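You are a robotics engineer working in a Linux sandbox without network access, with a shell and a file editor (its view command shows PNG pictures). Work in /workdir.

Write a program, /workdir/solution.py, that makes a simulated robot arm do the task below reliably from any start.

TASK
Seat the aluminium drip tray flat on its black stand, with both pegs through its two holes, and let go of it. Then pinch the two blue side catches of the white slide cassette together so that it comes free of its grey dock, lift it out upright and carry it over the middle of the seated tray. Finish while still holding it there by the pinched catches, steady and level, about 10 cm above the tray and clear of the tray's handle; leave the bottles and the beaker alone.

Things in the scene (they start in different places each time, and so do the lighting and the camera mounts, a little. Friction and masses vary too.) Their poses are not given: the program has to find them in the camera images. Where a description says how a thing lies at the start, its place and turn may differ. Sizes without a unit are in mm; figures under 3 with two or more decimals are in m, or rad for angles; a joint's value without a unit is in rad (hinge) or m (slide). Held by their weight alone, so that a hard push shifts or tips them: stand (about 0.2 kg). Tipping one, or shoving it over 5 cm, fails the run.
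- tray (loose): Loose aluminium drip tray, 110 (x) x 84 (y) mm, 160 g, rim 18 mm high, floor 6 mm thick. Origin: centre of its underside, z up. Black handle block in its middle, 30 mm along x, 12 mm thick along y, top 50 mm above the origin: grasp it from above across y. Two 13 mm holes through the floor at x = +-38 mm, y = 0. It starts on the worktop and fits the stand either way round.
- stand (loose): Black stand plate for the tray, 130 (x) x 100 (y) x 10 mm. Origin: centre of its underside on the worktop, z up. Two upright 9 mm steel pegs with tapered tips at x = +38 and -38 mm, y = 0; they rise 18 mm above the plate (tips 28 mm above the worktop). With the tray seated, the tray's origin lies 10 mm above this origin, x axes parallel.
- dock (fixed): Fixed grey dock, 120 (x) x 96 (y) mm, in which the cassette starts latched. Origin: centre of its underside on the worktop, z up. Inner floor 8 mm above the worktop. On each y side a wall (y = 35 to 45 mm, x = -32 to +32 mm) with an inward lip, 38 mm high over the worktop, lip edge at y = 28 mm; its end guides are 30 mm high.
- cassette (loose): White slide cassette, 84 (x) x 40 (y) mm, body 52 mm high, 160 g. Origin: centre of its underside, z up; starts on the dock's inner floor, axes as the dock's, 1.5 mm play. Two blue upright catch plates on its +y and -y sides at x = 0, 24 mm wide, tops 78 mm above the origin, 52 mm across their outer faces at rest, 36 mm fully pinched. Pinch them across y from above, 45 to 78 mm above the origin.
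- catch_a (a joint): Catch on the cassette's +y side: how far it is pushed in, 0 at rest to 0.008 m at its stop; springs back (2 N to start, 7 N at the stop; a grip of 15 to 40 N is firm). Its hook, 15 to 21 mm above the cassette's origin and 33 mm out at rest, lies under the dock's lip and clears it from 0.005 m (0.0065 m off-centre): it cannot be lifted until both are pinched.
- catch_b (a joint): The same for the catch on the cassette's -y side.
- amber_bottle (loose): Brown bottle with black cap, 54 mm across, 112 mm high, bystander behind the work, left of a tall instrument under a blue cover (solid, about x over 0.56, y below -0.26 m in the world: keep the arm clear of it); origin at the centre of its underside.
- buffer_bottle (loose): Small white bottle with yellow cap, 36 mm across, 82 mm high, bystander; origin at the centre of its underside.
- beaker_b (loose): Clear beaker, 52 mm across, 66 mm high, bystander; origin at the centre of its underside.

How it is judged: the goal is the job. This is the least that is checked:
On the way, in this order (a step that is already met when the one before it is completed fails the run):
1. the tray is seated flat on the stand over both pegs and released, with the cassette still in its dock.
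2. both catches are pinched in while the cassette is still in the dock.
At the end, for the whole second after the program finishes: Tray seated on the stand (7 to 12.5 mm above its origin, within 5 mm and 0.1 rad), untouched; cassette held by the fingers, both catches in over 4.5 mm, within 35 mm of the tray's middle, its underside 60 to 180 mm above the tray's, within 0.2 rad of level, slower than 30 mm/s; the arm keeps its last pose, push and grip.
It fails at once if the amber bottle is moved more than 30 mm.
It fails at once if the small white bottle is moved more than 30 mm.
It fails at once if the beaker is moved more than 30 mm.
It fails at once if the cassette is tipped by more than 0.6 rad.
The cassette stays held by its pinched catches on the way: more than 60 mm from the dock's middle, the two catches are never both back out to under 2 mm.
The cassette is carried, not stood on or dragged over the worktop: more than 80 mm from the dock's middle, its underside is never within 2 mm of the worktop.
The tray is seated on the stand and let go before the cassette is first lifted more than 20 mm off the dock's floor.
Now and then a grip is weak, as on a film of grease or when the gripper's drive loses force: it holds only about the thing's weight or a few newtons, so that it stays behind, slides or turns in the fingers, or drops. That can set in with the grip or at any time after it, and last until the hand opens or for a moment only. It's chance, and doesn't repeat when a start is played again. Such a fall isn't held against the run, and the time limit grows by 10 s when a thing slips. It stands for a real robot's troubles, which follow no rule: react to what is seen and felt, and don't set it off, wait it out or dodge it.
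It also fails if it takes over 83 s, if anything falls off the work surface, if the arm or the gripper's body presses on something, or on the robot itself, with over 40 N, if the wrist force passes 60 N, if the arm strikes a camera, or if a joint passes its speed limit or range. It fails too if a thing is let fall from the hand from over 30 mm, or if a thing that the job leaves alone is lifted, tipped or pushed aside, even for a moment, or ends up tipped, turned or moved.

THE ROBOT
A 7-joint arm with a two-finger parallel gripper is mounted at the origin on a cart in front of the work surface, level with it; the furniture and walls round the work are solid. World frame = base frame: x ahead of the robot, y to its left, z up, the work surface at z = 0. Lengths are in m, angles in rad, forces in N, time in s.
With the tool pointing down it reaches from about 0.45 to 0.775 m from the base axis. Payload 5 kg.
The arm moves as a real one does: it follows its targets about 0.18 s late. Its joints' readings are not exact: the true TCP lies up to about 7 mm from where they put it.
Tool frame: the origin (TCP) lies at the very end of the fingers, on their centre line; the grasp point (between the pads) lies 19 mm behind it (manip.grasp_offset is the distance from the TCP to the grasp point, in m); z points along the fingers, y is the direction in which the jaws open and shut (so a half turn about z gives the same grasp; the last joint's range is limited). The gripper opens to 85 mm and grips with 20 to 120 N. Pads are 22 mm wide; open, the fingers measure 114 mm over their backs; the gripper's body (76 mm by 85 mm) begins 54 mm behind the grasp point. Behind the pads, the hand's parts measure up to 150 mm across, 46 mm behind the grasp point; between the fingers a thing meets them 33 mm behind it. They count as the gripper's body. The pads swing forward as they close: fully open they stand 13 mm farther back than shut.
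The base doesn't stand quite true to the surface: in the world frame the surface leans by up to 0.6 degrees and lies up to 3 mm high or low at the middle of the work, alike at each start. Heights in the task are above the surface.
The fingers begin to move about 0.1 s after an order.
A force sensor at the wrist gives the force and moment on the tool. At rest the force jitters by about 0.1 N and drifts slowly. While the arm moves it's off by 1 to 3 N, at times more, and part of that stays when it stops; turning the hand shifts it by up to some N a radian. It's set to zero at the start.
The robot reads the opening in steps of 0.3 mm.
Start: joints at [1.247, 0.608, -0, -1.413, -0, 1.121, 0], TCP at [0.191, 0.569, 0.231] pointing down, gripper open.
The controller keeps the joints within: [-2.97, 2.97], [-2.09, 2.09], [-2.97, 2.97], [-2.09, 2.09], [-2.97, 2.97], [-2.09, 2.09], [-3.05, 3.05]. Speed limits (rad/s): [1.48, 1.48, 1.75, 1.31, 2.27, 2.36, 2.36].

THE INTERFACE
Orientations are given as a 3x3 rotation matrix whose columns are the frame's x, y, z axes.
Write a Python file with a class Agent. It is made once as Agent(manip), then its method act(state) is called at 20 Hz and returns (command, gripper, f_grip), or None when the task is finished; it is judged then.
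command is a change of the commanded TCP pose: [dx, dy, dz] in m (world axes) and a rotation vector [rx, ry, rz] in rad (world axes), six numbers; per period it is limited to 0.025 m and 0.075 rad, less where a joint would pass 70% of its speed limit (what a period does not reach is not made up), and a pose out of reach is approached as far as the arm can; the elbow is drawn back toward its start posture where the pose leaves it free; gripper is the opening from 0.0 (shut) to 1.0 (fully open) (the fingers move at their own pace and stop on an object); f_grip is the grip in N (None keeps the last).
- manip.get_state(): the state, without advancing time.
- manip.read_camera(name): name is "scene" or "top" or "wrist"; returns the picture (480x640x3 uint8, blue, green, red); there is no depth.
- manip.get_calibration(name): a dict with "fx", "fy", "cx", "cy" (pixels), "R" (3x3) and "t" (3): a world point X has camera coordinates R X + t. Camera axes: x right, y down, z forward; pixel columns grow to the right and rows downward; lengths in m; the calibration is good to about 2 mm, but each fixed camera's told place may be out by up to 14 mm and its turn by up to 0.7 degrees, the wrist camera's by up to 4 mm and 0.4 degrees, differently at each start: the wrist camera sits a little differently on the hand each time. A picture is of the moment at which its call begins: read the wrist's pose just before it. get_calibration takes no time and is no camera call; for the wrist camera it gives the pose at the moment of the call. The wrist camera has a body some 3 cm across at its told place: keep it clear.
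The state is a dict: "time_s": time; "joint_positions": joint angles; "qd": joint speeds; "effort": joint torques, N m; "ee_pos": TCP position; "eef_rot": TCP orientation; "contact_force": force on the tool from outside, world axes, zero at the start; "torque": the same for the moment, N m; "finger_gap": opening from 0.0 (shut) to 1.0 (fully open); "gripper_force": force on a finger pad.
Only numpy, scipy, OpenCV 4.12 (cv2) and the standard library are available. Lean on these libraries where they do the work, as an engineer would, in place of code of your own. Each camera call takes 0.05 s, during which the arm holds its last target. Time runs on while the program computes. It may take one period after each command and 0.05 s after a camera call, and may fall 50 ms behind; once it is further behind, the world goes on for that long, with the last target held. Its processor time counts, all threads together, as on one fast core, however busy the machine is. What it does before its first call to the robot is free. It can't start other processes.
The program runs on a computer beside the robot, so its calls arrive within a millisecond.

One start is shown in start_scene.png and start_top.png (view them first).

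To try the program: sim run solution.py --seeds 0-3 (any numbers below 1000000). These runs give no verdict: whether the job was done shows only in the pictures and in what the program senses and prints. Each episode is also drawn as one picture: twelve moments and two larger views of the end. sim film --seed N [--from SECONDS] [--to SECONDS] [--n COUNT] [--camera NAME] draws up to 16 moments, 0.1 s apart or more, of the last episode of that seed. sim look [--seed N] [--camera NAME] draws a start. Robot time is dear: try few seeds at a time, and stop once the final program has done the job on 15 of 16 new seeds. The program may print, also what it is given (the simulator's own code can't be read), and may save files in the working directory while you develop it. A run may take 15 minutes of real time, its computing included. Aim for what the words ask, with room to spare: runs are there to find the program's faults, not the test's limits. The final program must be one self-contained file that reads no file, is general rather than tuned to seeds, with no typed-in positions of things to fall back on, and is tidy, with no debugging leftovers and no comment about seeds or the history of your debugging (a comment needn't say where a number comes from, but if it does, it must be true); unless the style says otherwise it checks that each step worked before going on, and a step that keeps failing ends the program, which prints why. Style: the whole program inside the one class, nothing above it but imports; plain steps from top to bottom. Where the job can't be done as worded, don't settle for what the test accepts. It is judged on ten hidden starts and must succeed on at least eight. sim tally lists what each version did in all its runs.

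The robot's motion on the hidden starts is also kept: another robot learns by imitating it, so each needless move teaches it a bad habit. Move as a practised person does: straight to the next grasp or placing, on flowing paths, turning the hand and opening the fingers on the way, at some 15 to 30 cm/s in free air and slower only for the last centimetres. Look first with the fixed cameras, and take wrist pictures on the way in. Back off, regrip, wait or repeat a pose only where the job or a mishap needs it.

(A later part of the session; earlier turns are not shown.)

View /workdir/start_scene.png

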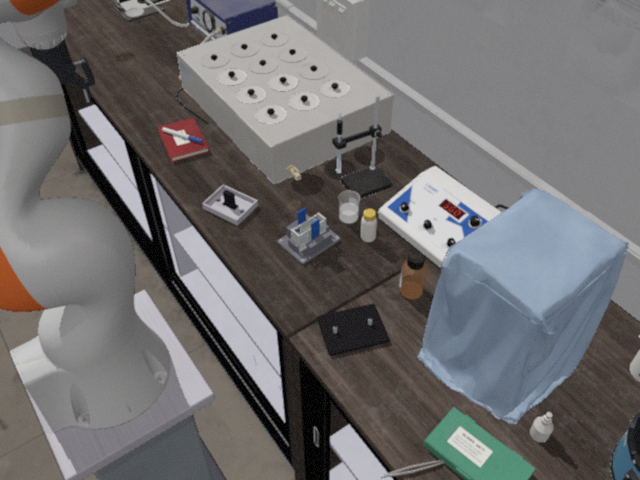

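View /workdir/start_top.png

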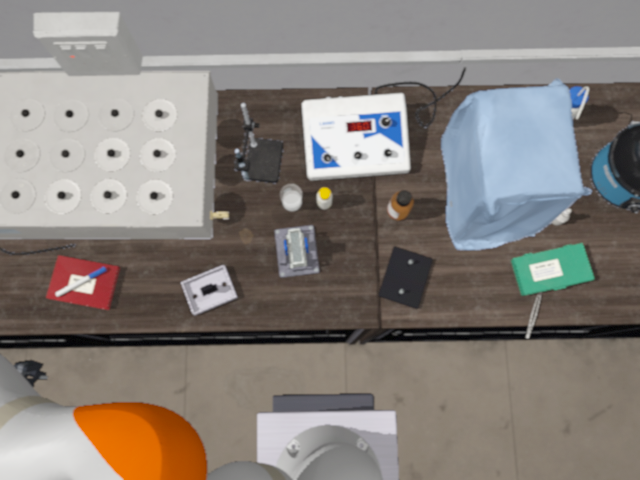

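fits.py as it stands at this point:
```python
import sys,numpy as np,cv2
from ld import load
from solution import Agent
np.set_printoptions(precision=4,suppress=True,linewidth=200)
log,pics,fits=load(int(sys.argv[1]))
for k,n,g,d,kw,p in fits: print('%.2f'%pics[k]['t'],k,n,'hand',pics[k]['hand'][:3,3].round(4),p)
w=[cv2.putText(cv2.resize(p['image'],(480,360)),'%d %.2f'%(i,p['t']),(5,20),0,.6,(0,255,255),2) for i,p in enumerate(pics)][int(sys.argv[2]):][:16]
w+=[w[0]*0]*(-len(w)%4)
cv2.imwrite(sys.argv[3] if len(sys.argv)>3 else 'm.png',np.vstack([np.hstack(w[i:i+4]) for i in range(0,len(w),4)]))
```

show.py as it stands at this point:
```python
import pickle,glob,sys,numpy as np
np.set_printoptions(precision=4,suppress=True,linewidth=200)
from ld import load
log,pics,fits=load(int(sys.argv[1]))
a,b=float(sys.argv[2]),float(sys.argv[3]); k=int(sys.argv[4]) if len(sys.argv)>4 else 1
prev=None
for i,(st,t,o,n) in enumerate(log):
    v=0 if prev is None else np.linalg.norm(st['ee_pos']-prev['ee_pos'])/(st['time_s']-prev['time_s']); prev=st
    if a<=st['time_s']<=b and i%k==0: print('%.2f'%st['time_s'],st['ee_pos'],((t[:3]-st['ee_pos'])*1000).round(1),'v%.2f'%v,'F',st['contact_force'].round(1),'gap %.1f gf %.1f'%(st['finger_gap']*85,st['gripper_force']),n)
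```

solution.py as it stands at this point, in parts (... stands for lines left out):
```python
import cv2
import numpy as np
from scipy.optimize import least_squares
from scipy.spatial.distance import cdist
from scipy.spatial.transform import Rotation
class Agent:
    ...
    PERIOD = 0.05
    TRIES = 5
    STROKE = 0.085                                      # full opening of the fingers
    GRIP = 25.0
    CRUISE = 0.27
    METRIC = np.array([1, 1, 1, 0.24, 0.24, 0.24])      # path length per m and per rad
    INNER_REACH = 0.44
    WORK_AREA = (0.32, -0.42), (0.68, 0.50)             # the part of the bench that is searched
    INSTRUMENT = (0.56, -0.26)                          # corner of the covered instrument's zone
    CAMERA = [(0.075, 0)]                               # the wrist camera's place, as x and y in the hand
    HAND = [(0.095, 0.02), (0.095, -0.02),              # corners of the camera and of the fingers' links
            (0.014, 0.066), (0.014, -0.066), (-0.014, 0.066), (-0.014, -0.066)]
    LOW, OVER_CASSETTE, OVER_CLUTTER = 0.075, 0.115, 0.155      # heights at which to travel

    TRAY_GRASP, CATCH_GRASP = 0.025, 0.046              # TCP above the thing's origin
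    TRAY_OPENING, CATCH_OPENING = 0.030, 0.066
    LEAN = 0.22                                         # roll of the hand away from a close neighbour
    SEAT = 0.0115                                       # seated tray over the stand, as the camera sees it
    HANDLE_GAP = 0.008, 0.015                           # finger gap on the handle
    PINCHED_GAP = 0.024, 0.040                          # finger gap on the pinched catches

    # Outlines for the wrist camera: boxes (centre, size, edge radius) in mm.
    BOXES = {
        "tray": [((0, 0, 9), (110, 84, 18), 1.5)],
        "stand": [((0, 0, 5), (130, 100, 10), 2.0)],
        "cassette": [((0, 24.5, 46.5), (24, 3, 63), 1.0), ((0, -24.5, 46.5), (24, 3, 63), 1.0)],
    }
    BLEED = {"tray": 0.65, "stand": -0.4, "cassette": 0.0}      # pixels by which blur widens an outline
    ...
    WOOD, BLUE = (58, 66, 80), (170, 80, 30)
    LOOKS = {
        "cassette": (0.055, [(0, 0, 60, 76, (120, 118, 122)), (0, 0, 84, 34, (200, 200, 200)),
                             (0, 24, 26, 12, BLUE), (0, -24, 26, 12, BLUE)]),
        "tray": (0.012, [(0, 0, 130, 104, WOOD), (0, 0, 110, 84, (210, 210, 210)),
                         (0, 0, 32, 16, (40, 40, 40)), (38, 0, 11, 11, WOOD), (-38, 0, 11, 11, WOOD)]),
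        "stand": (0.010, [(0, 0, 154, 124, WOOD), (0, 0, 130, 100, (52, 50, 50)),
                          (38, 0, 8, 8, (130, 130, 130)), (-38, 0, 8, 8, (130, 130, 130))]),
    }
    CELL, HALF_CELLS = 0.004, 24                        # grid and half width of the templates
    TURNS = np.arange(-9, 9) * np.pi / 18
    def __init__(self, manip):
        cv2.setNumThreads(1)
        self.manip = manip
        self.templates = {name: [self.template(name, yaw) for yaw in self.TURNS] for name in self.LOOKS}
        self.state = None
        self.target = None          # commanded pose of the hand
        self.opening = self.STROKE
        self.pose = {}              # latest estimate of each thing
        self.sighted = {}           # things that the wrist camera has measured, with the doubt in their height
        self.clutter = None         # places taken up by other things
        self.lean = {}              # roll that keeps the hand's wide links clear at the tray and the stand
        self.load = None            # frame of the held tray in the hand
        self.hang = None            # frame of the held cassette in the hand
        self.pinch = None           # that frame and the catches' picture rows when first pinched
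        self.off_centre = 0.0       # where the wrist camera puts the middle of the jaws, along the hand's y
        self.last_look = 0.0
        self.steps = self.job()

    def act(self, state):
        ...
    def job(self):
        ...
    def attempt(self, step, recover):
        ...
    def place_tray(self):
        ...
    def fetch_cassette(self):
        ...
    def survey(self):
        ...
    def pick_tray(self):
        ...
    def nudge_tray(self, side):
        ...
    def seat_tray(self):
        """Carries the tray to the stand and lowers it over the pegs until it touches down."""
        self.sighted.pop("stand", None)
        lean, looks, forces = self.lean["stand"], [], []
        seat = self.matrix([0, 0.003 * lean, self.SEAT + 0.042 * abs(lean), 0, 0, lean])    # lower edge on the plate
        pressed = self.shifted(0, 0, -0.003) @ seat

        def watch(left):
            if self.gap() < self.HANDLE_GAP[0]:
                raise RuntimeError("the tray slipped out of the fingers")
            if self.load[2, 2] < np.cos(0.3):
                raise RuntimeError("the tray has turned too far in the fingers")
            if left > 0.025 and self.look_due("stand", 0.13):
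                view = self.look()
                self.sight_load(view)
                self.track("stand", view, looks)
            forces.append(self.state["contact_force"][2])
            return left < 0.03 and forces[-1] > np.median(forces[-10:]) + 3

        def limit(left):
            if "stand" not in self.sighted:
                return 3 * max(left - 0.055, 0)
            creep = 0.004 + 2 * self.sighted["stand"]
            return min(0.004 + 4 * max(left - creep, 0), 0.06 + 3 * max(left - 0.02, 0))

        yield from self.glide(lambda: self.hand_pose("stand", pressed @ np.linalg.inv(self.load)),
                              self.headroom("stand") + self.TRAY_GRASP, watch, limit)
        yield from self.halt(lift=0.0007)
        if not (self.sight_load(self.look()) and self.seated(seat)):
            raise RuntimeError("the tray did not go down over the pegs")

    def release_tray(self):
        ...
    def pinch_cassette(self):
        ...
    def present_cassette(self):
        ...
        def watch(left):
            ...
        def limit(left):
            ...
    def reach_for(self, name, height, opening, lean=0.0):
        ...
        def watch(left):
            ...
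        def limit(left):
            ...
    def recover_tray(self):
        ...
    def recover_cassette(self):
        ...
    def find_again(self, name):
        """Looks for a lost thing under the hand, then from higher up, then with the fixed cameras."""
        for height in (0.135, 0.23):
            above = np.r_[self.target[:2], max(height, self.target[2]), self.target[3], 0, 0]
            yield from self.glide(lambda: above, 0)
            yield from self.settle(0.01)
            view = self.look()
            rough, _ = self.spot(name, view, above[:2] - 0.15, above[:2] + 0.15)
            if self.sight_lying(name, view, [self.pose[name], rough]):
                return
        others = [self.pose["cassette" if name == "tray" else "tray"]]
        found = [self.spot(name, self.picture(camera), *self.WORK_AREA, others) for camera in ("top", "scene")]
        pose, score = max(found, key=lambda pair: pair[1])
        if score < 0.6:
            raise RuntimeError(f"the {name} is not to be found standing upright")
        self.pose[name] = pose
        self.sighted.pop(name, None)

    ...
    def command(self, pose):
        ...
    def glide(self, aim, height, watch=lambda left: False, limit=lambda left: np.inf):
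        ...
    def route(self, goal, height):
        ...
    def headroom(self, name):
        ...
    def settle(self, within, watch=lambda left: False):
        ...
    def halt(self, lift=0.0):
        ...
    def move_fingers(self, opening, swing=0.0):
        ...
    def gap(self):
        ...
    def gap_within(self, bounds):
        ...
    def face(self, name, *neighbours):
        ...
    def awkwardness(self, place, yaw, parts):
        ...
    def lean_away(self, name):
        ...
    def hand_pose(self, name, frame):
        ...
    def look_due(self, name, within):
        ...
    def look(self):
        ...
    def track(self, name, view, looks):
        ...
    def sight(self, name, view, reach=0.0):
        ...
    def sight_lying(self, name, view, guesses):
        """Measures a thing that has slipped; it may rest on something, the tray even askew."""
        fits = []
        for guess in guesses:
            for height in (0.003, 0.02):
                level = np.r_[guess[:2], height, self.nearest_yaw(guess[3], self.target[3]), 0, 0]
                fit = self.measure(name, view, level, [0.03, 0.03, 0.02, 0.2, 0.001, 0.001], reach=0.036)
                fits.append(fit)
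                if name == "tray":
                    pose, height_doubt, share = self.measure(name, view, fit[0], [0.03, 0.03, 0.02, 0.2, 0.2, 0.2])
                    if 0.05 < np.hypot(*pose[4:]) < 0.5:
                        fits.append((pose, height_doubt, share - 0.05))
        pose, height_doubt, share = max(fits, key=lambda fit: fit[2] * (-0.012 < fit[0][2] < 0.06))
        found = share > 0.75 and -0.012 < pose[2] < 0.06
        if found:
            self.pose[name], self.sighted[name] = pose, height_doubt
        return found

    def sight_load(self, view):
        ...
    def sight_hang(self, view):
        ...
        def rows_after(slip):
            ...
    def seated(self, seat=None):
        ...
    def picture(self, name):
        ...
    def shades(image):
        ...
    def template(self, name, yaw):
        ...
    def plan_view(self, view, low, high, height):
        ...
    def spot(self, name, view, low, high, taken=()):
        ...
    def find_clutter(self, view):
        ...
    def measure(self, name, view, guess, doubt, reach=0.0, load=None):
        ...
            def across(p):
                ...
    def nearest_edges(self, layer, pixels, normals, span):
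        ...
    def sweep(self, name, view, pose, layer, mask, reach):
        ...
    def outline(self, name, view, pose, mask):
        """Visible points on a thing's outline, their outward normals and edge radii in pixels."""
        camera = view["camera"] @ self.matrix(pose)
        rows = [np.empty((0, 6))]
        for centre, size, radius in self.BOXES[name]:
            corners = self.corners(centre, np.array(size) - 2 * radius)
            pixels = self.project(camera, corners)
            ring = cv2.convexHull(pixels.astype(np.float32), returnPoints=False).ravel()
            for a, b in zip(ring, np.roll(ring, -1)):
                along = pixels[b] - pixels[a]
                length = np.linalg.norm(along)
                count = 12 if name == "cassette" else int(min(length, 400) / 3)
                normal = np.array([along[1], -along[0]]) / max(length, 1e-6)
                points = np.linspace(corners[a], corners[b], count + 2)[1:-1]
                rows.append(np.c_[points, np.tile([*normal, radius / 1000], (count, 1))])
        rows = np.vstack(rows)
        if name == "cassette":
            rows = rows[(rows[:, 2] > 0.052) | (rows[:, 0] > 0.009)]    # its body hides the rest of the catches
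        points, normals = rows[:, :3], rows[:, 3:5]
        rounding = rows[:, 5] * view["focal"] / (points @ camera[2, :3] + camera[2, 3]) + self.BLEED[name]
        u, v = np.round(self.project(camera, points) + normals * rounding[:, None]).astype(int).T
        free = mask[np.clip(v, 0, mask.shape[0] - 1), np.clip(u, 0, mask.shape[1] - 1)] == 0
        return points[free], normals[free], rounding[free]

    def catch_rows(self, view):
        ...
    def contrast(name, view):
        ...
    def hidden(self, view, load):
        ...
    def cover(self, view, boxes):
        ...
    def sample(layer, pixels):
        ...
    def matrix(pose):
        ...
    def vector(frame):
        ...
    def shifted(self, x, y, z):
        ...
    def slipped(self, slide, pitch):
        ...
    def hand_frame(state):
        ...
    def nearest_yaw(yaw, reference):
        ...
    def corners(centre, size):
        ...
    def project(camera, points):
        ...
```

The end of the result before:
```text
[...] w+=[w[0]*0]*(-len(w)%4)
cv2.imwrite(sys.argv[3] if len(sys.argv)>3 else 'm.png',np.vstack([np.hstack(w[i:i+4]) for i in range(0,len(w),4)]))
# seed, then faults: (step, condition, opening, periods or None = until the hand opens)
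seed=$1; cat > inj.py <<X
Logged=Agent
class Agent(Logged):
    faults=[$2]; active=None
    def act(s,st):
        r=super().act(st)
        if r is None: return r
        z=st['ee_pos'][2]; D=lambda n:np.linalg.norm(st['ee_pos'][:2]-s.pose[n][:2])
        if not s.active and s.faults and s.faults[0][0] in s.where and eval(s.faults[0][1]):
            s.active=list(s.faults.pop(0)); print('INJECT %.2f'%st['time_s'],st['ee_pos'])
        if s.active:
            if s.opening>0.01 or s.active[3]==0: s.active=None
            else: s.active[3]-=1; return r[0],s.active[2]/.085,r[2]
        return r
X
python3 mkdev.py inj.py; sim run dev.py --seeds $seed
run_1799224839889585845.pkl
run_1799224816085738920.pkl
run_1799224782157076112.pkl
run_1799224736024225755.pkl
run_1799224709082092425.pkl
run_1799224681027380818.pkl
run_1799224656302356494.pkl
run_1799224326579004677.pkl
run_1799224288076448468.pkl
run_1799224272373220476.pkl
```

```bash
cd /workdir && cat ld.py; python3 fits.py -3 19; sim tally
```

View /workdir/m.png

```text
import pickle,glob
def load(i):
    f=open(sorted(glob.glob('/workdir/data/run_*'))[i],'rb'); o=[],[],[]
    while True:
        try: r=pickle.load(f)
        except EOFError: return o
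        for a,b in zip(o,r): a.extend(b)
2.73 1 tray hand [0.4551 0.068  0.1524] [ 0.5022 -0.0019  0.0019  1.5892  0.     -0.      0.0007  1.    ]
3.12 2 tray hand [0.4965 0.0057 0.1153] [ 0.503  -0.0024  0.0021  1.5894  0.0002  0.      0.0003  1.    ]
4.12 3 tray hand [ 0.503  -0.0024  0.0277] [ 0.5039 -0.0031  0.0016  1.587   0.0002  0.      0.0002  1.    ]
5.62 4 tray hand [0.4967 0.0386 0.1264] [ 0.5037 -0.0023  0.0016  1.5852  0.      0.      0.0006  1.    ]
5.62 4 tray hand [0.4967 0.0386 0.1264] [ 0.5036 -0.0024  0.0015  1.5842  0.0062  0.0102  0.0011  1.    ]
5.62 4 tray hand [0.4967 0.0386 0.1264] [ 0.5037 -0.0023  0.0016  1.5852  0.      0.      0.0006  1.    ]
5.62 4 tray hand [0.4967 0.0386 0.1264] [ 0.5035 -0.0024  0.0015  1.5841  0.0058  0.0106  0.0011  1.    ]
5.62 4 tray hand [0.4967 0.0386 0.1264] [ 0.5037 -0.0023  0.0016  1.5853  0.      0.      0.0006  1.    ]
5.62 4 tray hand [0.4967 0.0386 0.1264] [ 0.5036 -0.0024  0.0016  1.5843  0.0067  0.0094  0.0011  1.    ]
5.62 4 tray hand [0.4967 0.0386 0.1264] [ 0.5037 -0.0023  0.0016  1.5852  0.      0.      0.0006  1.    ]
5.62 4 tray hand [0.4967 0.0386 0.1264] [ 0.5036 -0.0024  0.0015  1.5842  0.0059  0.0106  0.0011  1.    ]
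6.02 5 tray hand [0.4971 0.0354 0.1378] [ 0.5036 -0.0023  0.0016  1.5852  0.      0.      0.0006  1.    ]
6.42 6 tray hand [0.5025 0.0028 0.115 ] [ 0.5035 -0.0026  0.0021  1.5856  0.0002  0.      0.0003  1.    ]
6.77 7 tray hand [ 0.5028 -0.0024  0.0587] [ 0.5037 -0.0031  0.0014  1.5871  0.0002  0.      0.0003  1.    ]
7.47 8 tray hand [ 0.5028 -0.0031  0.027 ] [ 0.5037 -0.0032  0.0016  1.5853  0.0002  0.      0.0002  1.    ]
10.32 9 tray hand [0.4627 0.2512 0.1265] [ 0.5037 -0.0032  0.003   1.5853  0.      0.      0.02    0.    ]
10.32 9 tray hand [0.4627 0.2512 0.1265] [ 0.5037 -0.0032  0.003   1.5853  0.      0.      0.02    0.    ]
10.32 9 tray hand [0.4627 0.2512 0.1265] [ 0.5037 -0.0032  0.02    1.5853  0.      0.      0.02    0.    ]
10.32 9 tray hand [0.4627 0.2512 0.1265] [ 0.5037 -0.0032  0.02    1.5853  0.      0.      0.02    0.    ]
10.32 9 tray hand [0.4627 0.2512 0.1265] [0.4743 0.1828 0.0004 0.5126 0.0001 0.0001 0.0003 1.    ]
10.32 9 tray hand [0.4627 0.2512 0.1265] [0.4742 0.1829 0.0005 0.5116 0.0059 0.0074 0.0005 1.    ]
10.32 9 tray hand [0.4627 0.2512 0.1265] [0.4743 0.1828 0.0005 0.5124 0.0001 0.0001 0.0003 1.    ]
10.32 9 tray hand [0.4627 0.2512 0.1265] [0.4742 0.1829 0.0005 0.5116 0.006  0.0073 0.0005 1.    ]
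10.68 10 tray hand [0.4631 0.2479 0.1375] [0.4743 0.1828 0.0004 0.5127 0.0002 0.0001 0.0003 1.    ]
11.07 11 tray hand [0.4703 0.207  0.1357] [0.4748 0.1833 0.0005 0.5133 0.0002 0.0001 0.0004 1.    ]
11.43 12 tray hand [0.4745 0.185  0.083 ] [0.4753 0.1832 0.0001 0.5134 0.0002 0.0001 0.0003 1.    ]
12.28 13 tray hand [0.4749 0.184  0.0257] [0.4755 0.1832 0.0003 0.5106 0.0002 0.0001 0.0002 1.    ]
13.18 14 tray hand [0.4663 0.237  0.0989] [ 0.4665  0.2362  0.0733  0.2054 -0.0024 -0.      0.0002  1.    ]
13.18 14 stand hand [0.4663 0.237  0.0989] [ 0.4517  0.3754 -0.002  -0.4627 -0.0004  0.0002  0.0002  1.    ]
13.57 15 tray hand [0.4621 0.3002 0.0986] [ 0.4622  0.2993  0.073  -0.071   0.0015  0.0001  0.0002  0.9888]
13.57 15 stand hand [0.4621 0.3002 0.0986] [ 0.4506  0.3745 -0.0023 -0.4626 -0.0004  0.0002  0.0005  1.    ]
13.93 16 tray hand [0.4556 0.3502 0.0936] [ 0.4554  0.3494  0.0682 -0.3205  0.004   0.0002  0.0002  0.9944]
13.93 16 stand hand [0.4556 0.3502 0.0936] [ 0.4497  0.3736 -0.0026 -0.4625 -0.0004  0.0002  0.0039  0.9865]
17.12 17 tray hand [0.45   0.3745 0.0346] [ 0.4497  0.3735  0.0096 -0.463   0.0012  0.0001  0.0002  0.9775]
17.48 18 tray hand [0.45   0.3745 0.0354] [ 0.4497  0.3736  0.0095 -0.462  -0.0004  0.0002  0.0002  0.9667]
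19.98 19 cassette hand [ 0.4392 -0.1149  0.1399] [ 0.4454 -0.2082  0.0095 -0.2228  0.0002 -0.0001  0.0007  0.8519]
20.38 20 cassette hand [ 0.4445 -0.1909  0.1219] [ 0.4463 -0.2075  0.0093 -0.227   0.0005 -0.0001  0.0006  0.8804]
22.62 23 cassette hand [ 0.4468 -0.2067  0.1287] [ 0.4412 -0.2092  0.0028 -0.1719 -0.     -0.      0.0019  0.4352]
22.62 23 cassette hand [ 0.4468 -0.2067  0.1287] [ 0.4452 -0.2116  0.0156 -0.2466  0.     -0.      0.0011  0.4815]
22.62 23 cassette hand [ 0.4468 -0.2067  0.1287] [ 0.4454 -0.2116  0.0154 -0.2367 -0.     -0.      0.0012  0.4907]
22.62 23 cassette hand [ 0.4468 -0.2067  0.1287] [ 0.4452 -0.2116  0.0155 -0.246   0.     -0.      0.0011  0.4815]
23.48 24 cassette hand [ 0.4468 -0.2067  0.2234] [ 0.4455 -0.2103  0.0126 -0.225  -0.0001  0.      0.0028  0.4907]
23.48 24 cassette hand [ 0.4468 -0.2067  0.2234] [ 0.4454 -0.2102  0.0121 -0.2275 -0.      0.      0.0027  0.4722]
23.48 24 cassette hand [ 0.4468 -0.2067  0.2234] [ 0.4453 -0.2101  0.0118 -0.2258 -0.      0.      0.0027  0.4815]
23.48 24 cassette hand [ 0.4468 -0.2067  0.2234] [ 0.4452 -0.2093  0.0102 -0.2249 -0.      0.      0.0024  0.5   ]
23.83 27 cassette hand [ 0.4466 -0.2065  0.2286] [ 0.4448 -0.2096  0.0084 -0.2162 -0.0001  0.      0.0025  0.5   ]
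24.23 28 cassette hand [ 0.4478 -0.2029  0.1833] [ 0.4451 -0.2108  0.0131 -0.2298 -0.0001  0.      0.0019  0.5   ]
24.63 29 cassette hand [ 0.4482 -0.2     0.139 ] [ 0.4451 -0.2117  0.0151 -0.2397 -0.0001 -0.      0.0013  0.5243]
25.03 30 cassette hand [ 0.4482 -0.1995  0.1234] [ 0.4449 -0.2119  0.015  -0.243  -0.0001 -0.      0.0011  0.5778]
25.43 31 cassette hand [ 0.4483 -0.1994  0.1184] [ 0.445  -0.212   0.0153 -0.2411 -0.0001 -0.      0.001   0.6023]
25.83 32 cassette hand [ 0.447  -0.2047  0.104 ] [ 0.445  -0.2122  0.0163 -0.2505 -0.0001 -0.      0.0008  0.5765]
versions 1-1: 2 runs
version 2, probe2.py: 2 runs, on seeds 2,13; peak wrist force 2 N, highest fall 0 mm, largest shift of a thing to be left alone 0 mm
version 3, dev.py: 1 runs, on seeds 2; peak wrist force 35 N, highest fall 0 mm, largest shift of a thing to be left alone 0 mm
version 4, dev.py: 1 runs, on seeds 2; peak wrist force 64 N, highest fall 0 mm, largest shift of a thing to be left alone 0 mm
version 5, dev.py: 1 runs, on seeds 2; peak wrist force 32 N, highest fall 0 mm, largest shift of a thing to be left alone 0 mm
version 6, dev.py: 4 runs, on seeds 1,3,6,13; peak wrist force 30 N, highest fall 0 mm, largest shift of a thing to be left alone 0 mm
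version 7, dev.py: 2 runs, on seeds 20-21; peak wrist force 75 N, highest fall 0 mm, largest shift of a thing to be left alone 0 mm
version 8, dev.py: 5 runs, on seeds 20,55,71,102,130; peak wrist force 47 N, highest fall 0 mm, largest shift of a thing to be left alone 0 mm
version 9, dev.py: 5 runs, on seeds 40,57,85,130,189; peak wrist force 57 N, highest fall 0 mm, largest shift of a thing to be left alone 0 mm
version 10, dev.py: 4 runs, on seeds 40,57,102,189; peak wrist force 13 N, highest fall 0 mm, largest shift of a thing to be left alone 0 mm
version 11, dev.py: 1 runs, on seeds 5; peak wrist force 4 N, highest fall 45 mm, largest shift of a thing to be left alone 0 mm
version 12, dev.py: 1 runs, on seeds 8; peak wrist force 38 N, highest fall 25 mm, largest shift of a thing to be left alone 0 mm
version 13, dev.py: 1 runs, on seeds 9; peak wrist force 6 N, highest fall 36 mm, largest shift of a thing to be left alone 0 mm
The program as it stands hasn't run.
```

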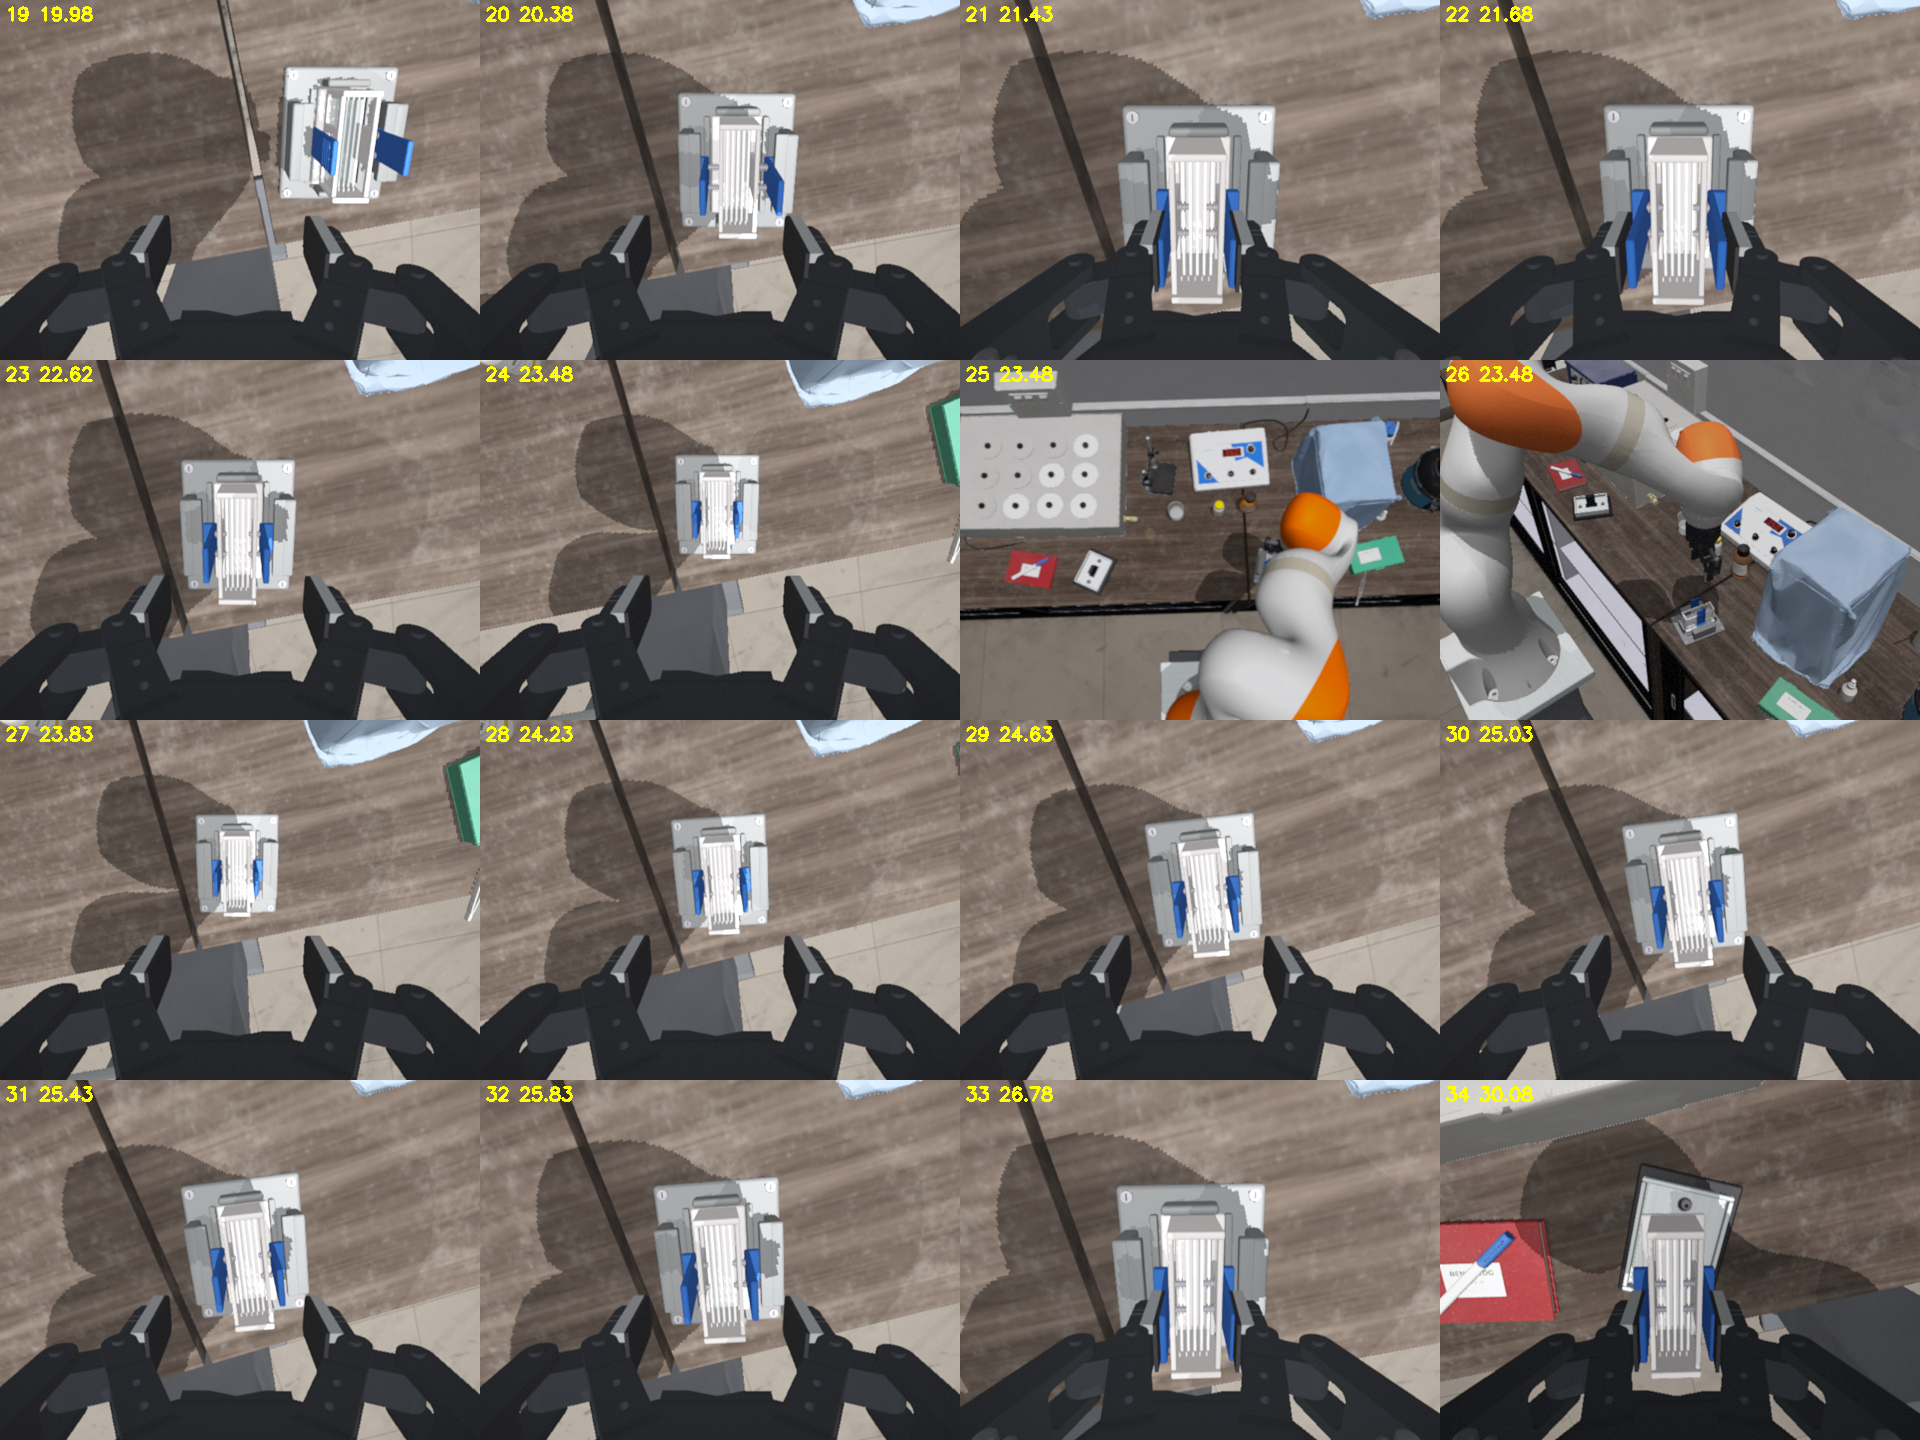

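```bash
cd /workdir && cat > t10.py <<'E'
import numpy as np,time
from ld import load
from solution import Agent
np.set_printoptions(precision=4,suppress=True,linewidth=200)
a=Agent(None)
for run in (-3,-1,-2):
  log,pics,fits=load(run); seen=set()
  for k,n,g,d,kw,p in fits:
    if n!='cassette' or k in seen or p[-1]==0: continue
    seen.add(k); out=[]
    for sq in (0,1.25,2.5,4,5):
        a.BOXES=dict(a.BOXES,cassette=[((0,s*(24.5-sq),46.5),(24,3,63),1.0) for s in (1,-1)])
        t=time.time(); r=a.measure(n,pics[k],g,d,*kw[0],**kw[1]); out.append('%.2f z%.3f'%(r[2],r[0][2]))
    print(run,k,out,'%.0f ms'%(1000*(time.time()-t)))
E
python3 t10.py; python3 show.py -3 12.2 17.6 2; python3 fits.py -1 0 | grep stand;python3 fits.py -2 0 | grep stand; for i in -4 -5 -6 -7; do echo; python3 fits.py $i 0 | grep stand; done
```

```text
-3 19 ['0.85 z0.010', '0.68 z0.006', '0.67 z0.003', '0.60 z0.001', '0.54 z-0.001'] 19 ms
-3 20 ['0.88 z0.009', '0.73 z0.018', '0.60 z0.026', '0.33 z0.032', '0.31 z0.010'] 4 ms
-3 23 ['0.44 z0.003', '0.44 z0.008', '0.53 z0.016', '0.63 z0.012', '0.69 z0.015'] 15 ms
-3 24 ['0.49 z0.013', '0.56 z0.014', '0.57 z0.012', '0.75 z0.008', '0.69 z0.014'] 16 ms
-3 27 ['0.50 z0.008', '0.55 z0.010', '0.56 z0.010', '0.83 z0.007', '0.39 z0.017'] 15 ms
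-3 28 ['0.50 z0.013', '0.43 z-0.003', '0.55 z0.013', '0.72 z0.008', '0.36 z0.014'] 15 ms
-3 29 ['0.52 z0.015', '0.39 z-0.010', '0.48 z-0.002', '0.65 z0.009', '0.29 z-0.001'] 15 ms
-3 30 ['0.58 z0.015', '0.41 z-0.008', '0.44 z-0.000', '0.74 z0.011', '0.31 z0.005'] 17 ms
-3 31 ['0.60 z0.015', '0.46 z-0.014', '0.44 z0.000', '0.63 z0.013', '0.31 z0.005'] 16 ms
-3 32 ['0.58 z0.016', '0.62 z0.016', '0.54 z0.016', '0.55 z0.016', '0.77 z0.016'] 4 ms
-1 9 ['0.95 z0.011', '0.72 z0.010', '0.69 z0.009', '0.63 z0.010', '0.62 z0.010'] 21 ms
-1 10 ['0.92 z0.011', '0.69 z0.019', '0.57 z0.027', '0.56 z0.037', '0.00 z0.013'] 4 ms
-1 13 ['0.75 z0.003', '0.37 z-0.048', '0.44 z0.033', '0.36 z0.001', '0.36 z0.001'] 16 ms
-1 14 ['0.79 z0.004', '0.45 z-0.042', '0.45 z-0.042', '0.39 z0.006', '0.45 z-0.042'] 16 ms
-1 15 ['0.80 z0.003', '0.51 z0.004', '0.40 z0.003', '0.40 z0.003', '0.40 z0.003'] 4 ms
-1 16 ['0.59 z0.004', '0.46 z0.013', '0.35 z0.004', '0.24 z0.004', '0.26 z0.004'] 4 ms
-1 17 ['0.80 z0.004', '0.57 z0.011', '0.56 z0.018', '0.55 z0.028', '0.40 z0.004'] 4 ms
-2 9 ['0.72 z0.006', '0.64 z0.005', '0.71 z-0.004', '0.67 z-0.003', '0.56 z-0.003'] 15 ms
-2 10 ['0.82 z0.005', '0.64 z0.015', '0.63 z0.023', '0.35 z0.007', '0.35 z0.008'] 3 ms
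-2 13 ['0.81 z0.022', '0.43 z0.021', '0.42 z0.021', '0.42 z0.021', '0.42 z0.021'] 14 ms
-2 14 ['0.81 z0.022', '0.42 z0.020', '0.00 z0.038', '0.55 z0.047', '0.42 z0.021'] 4 ms
12.22 [0.4749 0.184  0.0256] [-0.   0.   0.5] v0.00 F [1.8 0.9 3.4] gap 11.5 gf 27.8 place_tray/pick_tray/move_fingers
12.38 [0.4748 0.184  0.0259] [0.  0.  6.2] v0.00 F [ 0.4 -0.1 -2.1] gap 11.5 gf 27.3 place_tray/seat_tray/glide
12.47 [0.4748 0.184  0.0273] [ 0.1  0.  18.7] v0.02 F [ 0.6  0.2 -2.9] gap 11.5 gf 27.2 place_tray/seat_tray/glide
12.57 [0.4747 0.1839 0.0336] [ 0.1  0.3 34.5] v0.08 F [ 0.  -0.3 -3.6] gap 11.5 gf 27.2 place_tray/seat_tray/glide
12.68 [0.4748 0.1841 0.0466] [-1.5  9.4 42.2] v0.15 F [ 0.5 -0.7 -3.8] gap 11.5 gf 27.2 place_tray/seat_tray/glide
12.78 [0.4747 0.1863 0.0653] [-4.  22.2 31.8] v0.20 F [ 0.9 -2.  -0.5] gap 11.5 gf 27.2 place_tray/seat_tray/glide
12.88 [0.4737 0.1944 0.0821] [-5.6 29.8 17.7] v0.18 F [ 0.5 -1.1 -1.1] gap 11.5 gf 27.2 place_tray/seat_tray/glide
12.97 [0.4715 0.2069 0.0923] [-6.1 33.1  7.7] v0.16 F [-0.7 -0.9 -1.3] gap 11.5 gf 27.2 place_tray/seat_tray/glide
13.07 [0.4689 0.2216 0.0971] [-6.2 34.3  2.9] v0.16 F [ 0.3 -0.5 -1.1] gap 11.5 gf 27.2 place_tray/seat_tray/glide
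13.18 [0.4663 0.237  0.0989] [-4.6 37.   0.7] v0.16 F [-0.1  0.1 -3. ] gap 11.5 gf 27.2 place_tray/seat_tray/glide
13.32 [0.4629 0.2577 0.0997] [-0.9 36.6 -0.9] v0.12 F [ 0.  -0.4 -2.4] gap 11.5 gf 27.2 place_tray/seat_tray/glide
13.43 [0.4624 0.2728 0.0994] [-0.8 40.8 -1.2] v0.16 F [ 0.8 -1.4 -1.3] gap 11.5 gf 27.2 place_tray/seat_tray/glide
13.53 [0.4624 0.2909 0.0988] [-2.8 39.3 -0.8] v0.19 F [ 0.3 -0.8 -1.4] gap 11.5 gf 27.2 place_tray/seat_tray/glide
13.68 [0.4609 0.3168 0.0982] [-4.8 28.7 -1.8] v0.17 F [-0.1  0.9 -2.3] gap 11.5 gf 27.2 place_tray/seat_tray/glide
13.78 [0.4592 0.3294 0.0976] [-5.8 31.2 -6.3] v0.13 F [ 0.3 -1.  -1.3] gap 11.5 gf 27.2 place_tray/seat_tray/glide
13.88 [0.4569 0.3432 0.0957] [ -5.2  27.6 -13.8] v0.15 F [ 0.1 -1.1 -1.1] gap 11.5 gf 27.2 place_tray/seat_tray/glide
14.03 [0.4534 0.362  0.0878] [ -3.1  12.4 -18.4] v0.13 F [ 0.2  1.1 -2.3] gap 11.5 gf 27.2 place_tray/seat_tray/glide
14.12 [0.4519 0.3689 0.0807] [ -1.8   5.7 -21.2] v0.10 F [-0.5  1.  -0.7] gap 11.5 gf 27.2 place_tray/seat_tray/glide
14.22 [0.4508 0.3724 0.0711] [ -0.8   2.1 -17.9] v0.10 F [ 0.5  0.9 -1.9] gap 11.5 gf 27.2 place_tray/seat_tray/glide
14.32 [0.4503 0.3738 0.0622] [ -0.3   0.7 -13. ] v0.09 F [ 0.7 -0.1 -2.1] gap 11.5 gf 27.2 place_tray/seat_tray/glide
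14.43 [0.45   0.3742 0.0555] [-0.1  0.3 -8.8] v0.06 F [ 1.2 -0.4 -2.1] gap 11.5 gf 27.2 place_tray/seat_tray/glide
14.53 [0.45   0.3744 0.0508] [ 0.   0.2 -5.8] v0.04 F [ 0.4 -0.2 -2. ] gap 11.5 gf 27.2 place_tray/seat_tray/glide
14.62 [0.4499 0.3744 0.0477] [ 0.1  0.1 -3.7] v0.03 F [ 0.7 -0.3 -2. ] gap 11.5 gf 27.2 place_tray/seat_tray/glide
14.72 [0.4499 0.3744 0.0457] [ 0.1  0.1 -2.4] v0.02 F [ 0.6 -0.1 -1.7] gap 11.5 gf 27.2 place_tray/seat_tray/glide
14.82 [0.4499 0.3744 0.0444] [ 0.1  0.1 -1.5] v0.01 F [ 0.4 -0.5 -1.8] gap 11.5 gf 27.2 place_tray/seat_tray/glide
14.93 [0.4499 0.3745 0.0435] [ 0.1  0.1 -1.1] v0.01 F [ 0.5 -0.6 -1.8] gap 11.5 gf 27.2 place_tray/seat_tray/glide
15.03 [0.4499 0.3745 0.0429] [ 0.1  0.1 -0.9] v0.01 F [ 0.5 -0.2 -1.6] gap 11.5 gf 27.2 place_tray/seat_tray/glide
15.12 [0.4499 0.3745 0.0425] [ 0.1  0.  -0.8] v0.00 F [ 0.4 -0.4 -1.8] gap 11.5 gf 27.2 place_tray/seat_tray/glide
15.22 [0.4499 0.3745 0.0421] [ 0.1  0.  -0.8] v0.00 F [ 0.2 -0.4 -1.6] gap 11.5 gf 27.2 place_tray/seat_tray/glide
15.32 [0.4499 0.3745 0.0416] [ 0.1  0.  -0.8] v0.00 F [ 0.4 -0.3 -1.9] gap 11.5 gf 27.2 place_tray/seat_tray/glide
15.43 [0.4499 0.3745 0.0412] [ 0.1  0.  -0.8] v0.00 F [ 0.6 -0.3 -1.9] gap 11.5 gf 27.2 place_tray/seat_tray/glide
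15.53 [0.4499 0.3745 0.0408] [ 0.1  0.  -0.8] v0.00 F [ 0.2 -0.2 -2. ] gap 11.5 gf 27.2 place_tray/seat_tray/glide
15.62 [0.4499 0.3745 0.0404] [ 0.1  0.  -0.8] v0.00 F [ 0.4 -0.5 -1.9] gap 11.5 gf 27.2 place_tray/seat_tray/glide
15.72 [0.4499 0.3745 0.04  ] [ 0.1  0.  -0.8] v0.00 F [ 0.4 -0.4 -1.9] gap 11.5 gf 27.2 place_tray/seat_tray/glide
15.82 [0.4499 0.3745 0.0396] [ 0.1  0.  -0.8] v0.00 F [ 0.5 -0.5 -1.8] gap 11.5 gf 27.2 place_tray/seat_tray/glide
15.93 [0.4499 0.3745 0.0392] [ 0.1  0.  -0.8] v0.00 F [ 0.3 -0.3 -1.7] gap 11.5 gf 27.2 place_tray/seat_tray/glide
16.02 [0.4499 0.3745 0.0388] [ 0.   0.  -0.8] v0.00 F [ 0.4 -0.5 -1.8] gap 11.5 gf 27.2 place_tray/seat_tray/glide
16.12 [0.4499 0.3745 0.0384] [ 0.   0.  -0.8] v0.00 F [ 0.5 -0.4 -1.6] gap 11.5 gf 27.2 place_tray/seat_tray/glide
16.23 [0.4499 0.3745 0.038 ] [ 0.1  0.  -0.8] v0.00 F [ 0.5 -0.5 -1.9] gap 11.5 gf 27.2 place_tray/seat_tray/glide
16.32 [0.4499 0.3745 0.0376] [ 0.1  0.  -0.8] v0.00 F [ 0.5 -0.5 -2. ] gap 11.5 gf 27.2 place_tray/seat_tray/glide
16.43 [0.4499 0.3745 0.0372] [ 0.1  0.  -0.8] v0.00 F [ 0.6 -0.5 -1.9] gap 11.5 gf 27.2 place_tray/seat_tray/glide
16.52 [0.4499 0.3745 0.0368] [ 0.1  0.  -0.8] v0.00 F [ 0.6 -0.4 -1.8] gap 11.5 gf 27.2 place_tray/seat_tray/glide
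16.62 [0.4499 0.3745 0.0364] [ 0.1  0.  -0.8] v0.00 F [ 0.6 -0.3 -1.8] gap 11.5 gf 27.2 place_tray/seat_tray/glide
16.73 [0.4499 0.3745 0.036 ] [ 0.1  0.  -0.8] v0.00 F [ 0.6 -0.4 -1.8] gap 11.5 gf 27.2 place_tray/seat_tray/glide
16.82 [0.4499 0.3745 0.0356] [ 0.1  0.  -0.8] v0.00 F [ 0.4 -0.5 -1.7] gap 11.5 gf 27.2 place_tray/seat_tray/glide
16.93 [0.4499 0.3745 0.0352] [ 0.1  0.  -0.8] v0.00 F [ 0.6 -0.4 -1.6] gap 11.5 gf 27.2 place_tray/seat_tray/glide
17.02 [0.4499 0.3745 0.0349] [ 0.   0.  -0.8] v0.00 F [0.4 0.1 1. ] gap 11.5 gf 27.6 place_tray/seat_tray/glide
17.12 [0.45   0.3745 0.0346] [-0.   0.   0.9] v0.00 F [ 0.2 -1.3  3.4] gap 11.5 gf 28.3 place_tray/release_tray/move_fingers
17.27 [0.4499 0.3745 0.035 ] [0.  0.  0.5] v0.00 F [ 0.6 -0.4 -1.6] gap 11.5 gf 27.5 place_tray/release_tray/move_fingers
17.38 [0.45   0.3745 0.0353] [-0.   0.   0.2] v0.00 F [ 0.5 -0.4  0.2] gap 24.6 gf 0.0 place_tray/release_tray/move_fingers
17.48 [0.45   0.3745 0.0354] [-0.  -0.   2.1] v0.00 F [ 0.5 -0.3  0. ] gap 30.0 gf 0.0 fetch_cassette/pinch_cassette/reach_for/glide
4.38 4 stand hand [0.4728 0.1093 0.0999] [ 0.5187 -0.0056 -0.0003  0.4085 -0.      0.      0.0015  0.7928]
4.78 5 stand hand [0.5004 0.039  0.098 ] [ 0.5192 -0.0047 -0.0006  0.4079  0.      0.      0.0036  0.9355]
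5.92 5 stand hand [ 0.4425 -0.0678  0.0999] [ 0.4325 -0.1854  0.0035 -0.1384  0.0001 -0.      0.0002  0.9917]
6.27 6 stand hand [ 0.4374 -0.1302  0.1014] [ 0.4328 -0.1853  0.0041 -0.1365 -0.     -0.      0.0003  1.    ]

6.02 5 stand hand [ 0.5475 -0.119   0.1799] [ 0.557  -0.245  -0.0018  0.0595 -0.0001  0.      0.0006  1.    ]
6.42 6 stand hand [ 0.5586 -0.2127  0.1644] [ 0.5574 -0.2443 -0.0004  0.062  -0.0001  0.      0.0014  1.    ]
6.77 7 stand hand [ 0.5574 -0.2392  0.1022] [ 0.5575 -0.2444  0.0006  0.0611 -0.0001  0.      0.0008  1.    ]

9.03 6 stand hand [0.4659 0.2139 0.18  ] [ 0.4774  0.3662 -0.0032 -0.1671  0.     -0.      0.0005  0.8137]
9.43 7 stand hand [0.4675 0.3169 0.1676] [ 0.4771  0.366  -0.0046 -0.1631  0.     -0.      0.0017  0.9038]
9.82 8 stand hand [0.4757 0.3614 0.0918] [ 0.4772  0.3641 -0.0052 -0.164   0.     -0.      0.0008  1.    ]

6.02 5 stand hand [ 0.5062 -0.1363  0.1798] [ 0.5393 -0.2548  0.0046  0.2156 -0.      0.      0.0004  1.    ]
6.42 6 stand hand [ 0.5265 -0.2062  0.1812] [ 0.5393 -0.2534  0.0057  0.2164 -0.      0.      0.0011  1.    ]
6.77 7 stand hand [ 0.5376 -0.2463  0.1395] [ 0.5393 -0.2533  0.0067  0.2161 -0.      0.      0.0009  1.    ]

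8.88 6 stand hand [0.4642 0.1157 0.18  ] [ 0.4465  0.2356 -0.0004 -0.4486 -0.0001 -0.0001  0.0007  0.982 ]
9.28 7 stand hand [0.4537 0.1999 0.1738] [ 0.4453  0.235  -0.0005 -0.4529 -0.0001 -0.0001  0.0039  0.    ]
9.68 8 stand hand [0.4482 0.2369 0.107 ] [ 0.4451  0.2329  0.0007 -0.4487 -0.0001 -0.0001  0.0009  1.    ]
```

```bash
cd /workdir && cat > t11.py <<'E'
import numpy as np
from ld import load
from solution import Agent
a=Agent(None)
log,pics,fits=load(-3); v=pics[16]; stand=np.array([0.4497,0.3736,-0.0026,-0.4625,0,0])
a.nearest_edges=lambda l,p,n,s:(np.zeros(len(p)),np.ones(len(p),bool))
ld=a.shifted(0,0,-.025)
for z in (.1,.09,.08,.07,.06,.05,.04):
  o=[]
  for dy,dyaw in ((0,0),(.003,.02),(.006,.04),(.012,.08)):
    h=a.matrix(stand)@a.matrix([0,dy,z,dyaw,0,0]); w=dict(v,hand=h,camera=v['camera']@v['hand']@np.linalg.inv(h))
    r=a.measure('stand',w,stand,[.004,.004,.004,.03,.001,.001],0,ld); o.append('%.4f/%.0f n%d'%(r[1],r[2],len(a.outline('stand',w,stand,a.hidden(w,ld))[0])))
  print(z,o)
E
python3 t11.py
```

```text
0.1 ['0.0008/1 n67', '0.0008/1 n68', '0.0008/1 n67', '0.0008/1 n68']
0.09 ['0.0007/1 n70', '0.0008/1 n69', '0.0007/1 n70', '0.0007/1 n71']
0.08 ['0.0007/1 n72', '0.0007/1 n71', '0.0007/1 n72', '0.0005/1 n92']
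0.07 ['0.0007/1 n73', '0.0006/1 n74', '0.0006/1 n75', '0.0004/1 n118']
0.06 ['0.0006/1 n78', '0.0006/1 n77', '0.0005/1 n89', '0.0004/1 n137']
0.05 ['0.0005/1 n81', '0.0005/1 n81', '0.0004/1 n133', '0.0004/1 n138']
0.04 ['0.0005/1 n85', '0.0004/1 n142', '0.0004/1 n142', '0.0003/1 n141']
```

```bash
cd /workdir && cp solution.py v13.py && python3 - <<'E'
s=open('solution.py').read()
def rep(a,b):
    global s
    assert s.count(a)==1,a
    s=s.replace(a,b)
rep('''        lean, looks, forces = self.lean["stand"], [], []
''','''        lean, looks, forces, lefts = self.lean["stand"], [], [], [0.0]
''')
rep('''            if left > 0.025 and self.look_due("stand", 0.13):
                view''','''            over_pegs = left < 0.025 <= lefts[-1]
            if over_pegs or (left > 0.045 and self.look_due("stand", 0.13)):
                view''')
rep('''            forces.append(self.state["contact_force"][2])
''','''            lefts.append(left)
            forces.append(self.state["contact_force"][2])
''')
rep('''        self.off_centre = 0.0 ''','''        self.squeeze = 0.0          # how far the catches are stuck in, in mm
        self.off_centre = 0.0 ''')
rep('''            if self.sight_lying(name, view, [self.pose[name], rough]):
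                return
''','''            for squeeze in (0.0, self.JAMMED) if name == "cassette" else (0.0,):
                self.squeeze = squeeze
                if self.sight_lying(name, view, [self.pose[name], rough]):
                    return
        self.squeeze = 0.0
''')
rep('''    PINCHED_GAP = 0.024, 0.040                          # finger gap on the pinched catches
''','''    PINCHED_GAP = 0.024, 0.040                          # finger gap on the pinched catches
    JAMMED = 4.5                                        # mm by which the dock's lips hold half-lifted catches in
''')
rep('''        found = share > 0.75 and''','''        found = share > (0.75 if name == "tray" else 0.6) and''')
rep('''            corners = self.corners(centre, np.array(size) - 2 * radius)
''','''            inward = (0, -np.sign(centre[1]) * self.squeeze, 0)
            corners = self.corners(np.add(centre, inward), np.array(size) - 2 * radius)
''')
open('solution.py','w').write(s)
E
cat > t12.py <<'E'
import numpy as np
from ld import load
from solution import Agent
np.set_printoptions(precision=4,suppress=True,linewidth=200)
a=Agent(None); log,pics,fits=load(-3); a.target=np.array([.44,-.2,.13,-.227,0,0])
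for k in (23,24):
  for a.squeeze in (0,4,4.5,5):
    a.pose['cassette']=np.array([0.4463,-0.2075,0.0093,-0.227,0,0])
    r,_=a.spot('cassette',pics[k],a.target[:2]-.15,a.target[:2]+.15)
    print(k,a.squeeze,a.sight_lying('cassette',pics[k],[a.pose['cassette'],r]),a.pose['cassette'])
E
python3 t12.py; python3 mkdev.py v; sim run dev.py --seeds 101,127,5
```

```text
23 0 False [ 0.4463 -0.2075  0.0093 -0.227   0.      0.    ]
23 4 True [ 0.4451 -0.207   0.0119 -0.2251 -0.0001  0.    ]
23 4.5 True [ 0.4449 -0.2064  0.0115 -0.2276 -0.0001  0.    ]
23 5 True [ 0.4468 -0.2069  0.0155 -0.2261  0.     -0.    ]
24 0 False [ 0.4463 -0.2075  0.0093 -0.227   0.      0.    ]
24 4 True [ 0.4453 -0.2059  0.0088 -0.2357 -0.0001 -0.    ]
24 4.5 True [ 0.4463 -0.2062  0.0129 -0.2293  0.0001 -0.    ]
24 5 True [ 0.4467 -0.2066  0.0143 -0.2229  0.0001 -0.    ]
seed 101: ran (15.37 s, 0.22 s of it while the program computed)
  peaks (forces smoothed over 0.04 s; joint_speed as a share of its limit): {'wrist_N': 8.96, 'joint_speed': 0.47}
  printed:
    seat [-0.0024 -0.0002  0.0116 -0.0001  0.0015  0.0001] sd 0.0007 {'stand': 0.0}
    seat [-0.0026 -0.0002  0.0115  0.0002  0.      0.    ] sd 0.0007 {'stand': 0.0}
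    hang True [-0.0007 -0.     -0.0505  0.      0.0105  0.    ] gap 31.7 over tray [-0.0007 -0.0001  0.1007]
    Done: the tray is seated and the cassette is held over it.
seed 127: ran (17.42 s, 0.23 s of it while the program computed)
  peaks (forces smoothed over 0.04 s; joint_speed as a share of its limit): {'wrist_N': 4.3, 'joint_speed': 0.39}
  printed:
    seat [-0.     -0.      0.0122  0.0004  0.0005 -0.    ] sd 0.0007 {'stand': 0.0}
    seat [-0.0001  0.0001  0.0122 -0.0001  0.     -0.    ] sd 0.0007 {'stand': 0.0}
    hang True [-0.0007  0.0014 -0.0506  0.      0.0105  0.    ] gap 32.1 over tray [-0.0007 -0.0004  0.1007]
    Done: the tray is seated and the cassette is held over it.
seed 5: ran (17.79 s, 0.24 s of it while the program computed)
  peaks (forces smoothed over 0.04 s; joint_speed as a share of its limit): {'wrist_N': 3.98, 'joint_speed': 0.48}
  printed:
    seat [ 0.0001 -0.0001  0.0115 -0.0008  0.002  -0.    ] sd 0.0007 {'stand': 0.0}
    seat [-0.     -0.0002  0.0115  0.0003 -0.     -0.    ] sd 0.0007 {'stand': 0.0}
    hang True [-0.0003 -0.0009 -0.0511  0.      0.004   0.    ] gap 31.7 over tray [-0.0003 -0.0006  0.0994]
    Done: the tray is seated and the cassette is held over it.
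seed 5 drawn, picture: /workdir/pics/film_33_5.png
seed 101 drawn, picture: /workdir/pics/film_33_101.png
seed 127 drawn, picture: /workdir/pics/film_33_127.png
3 run
```

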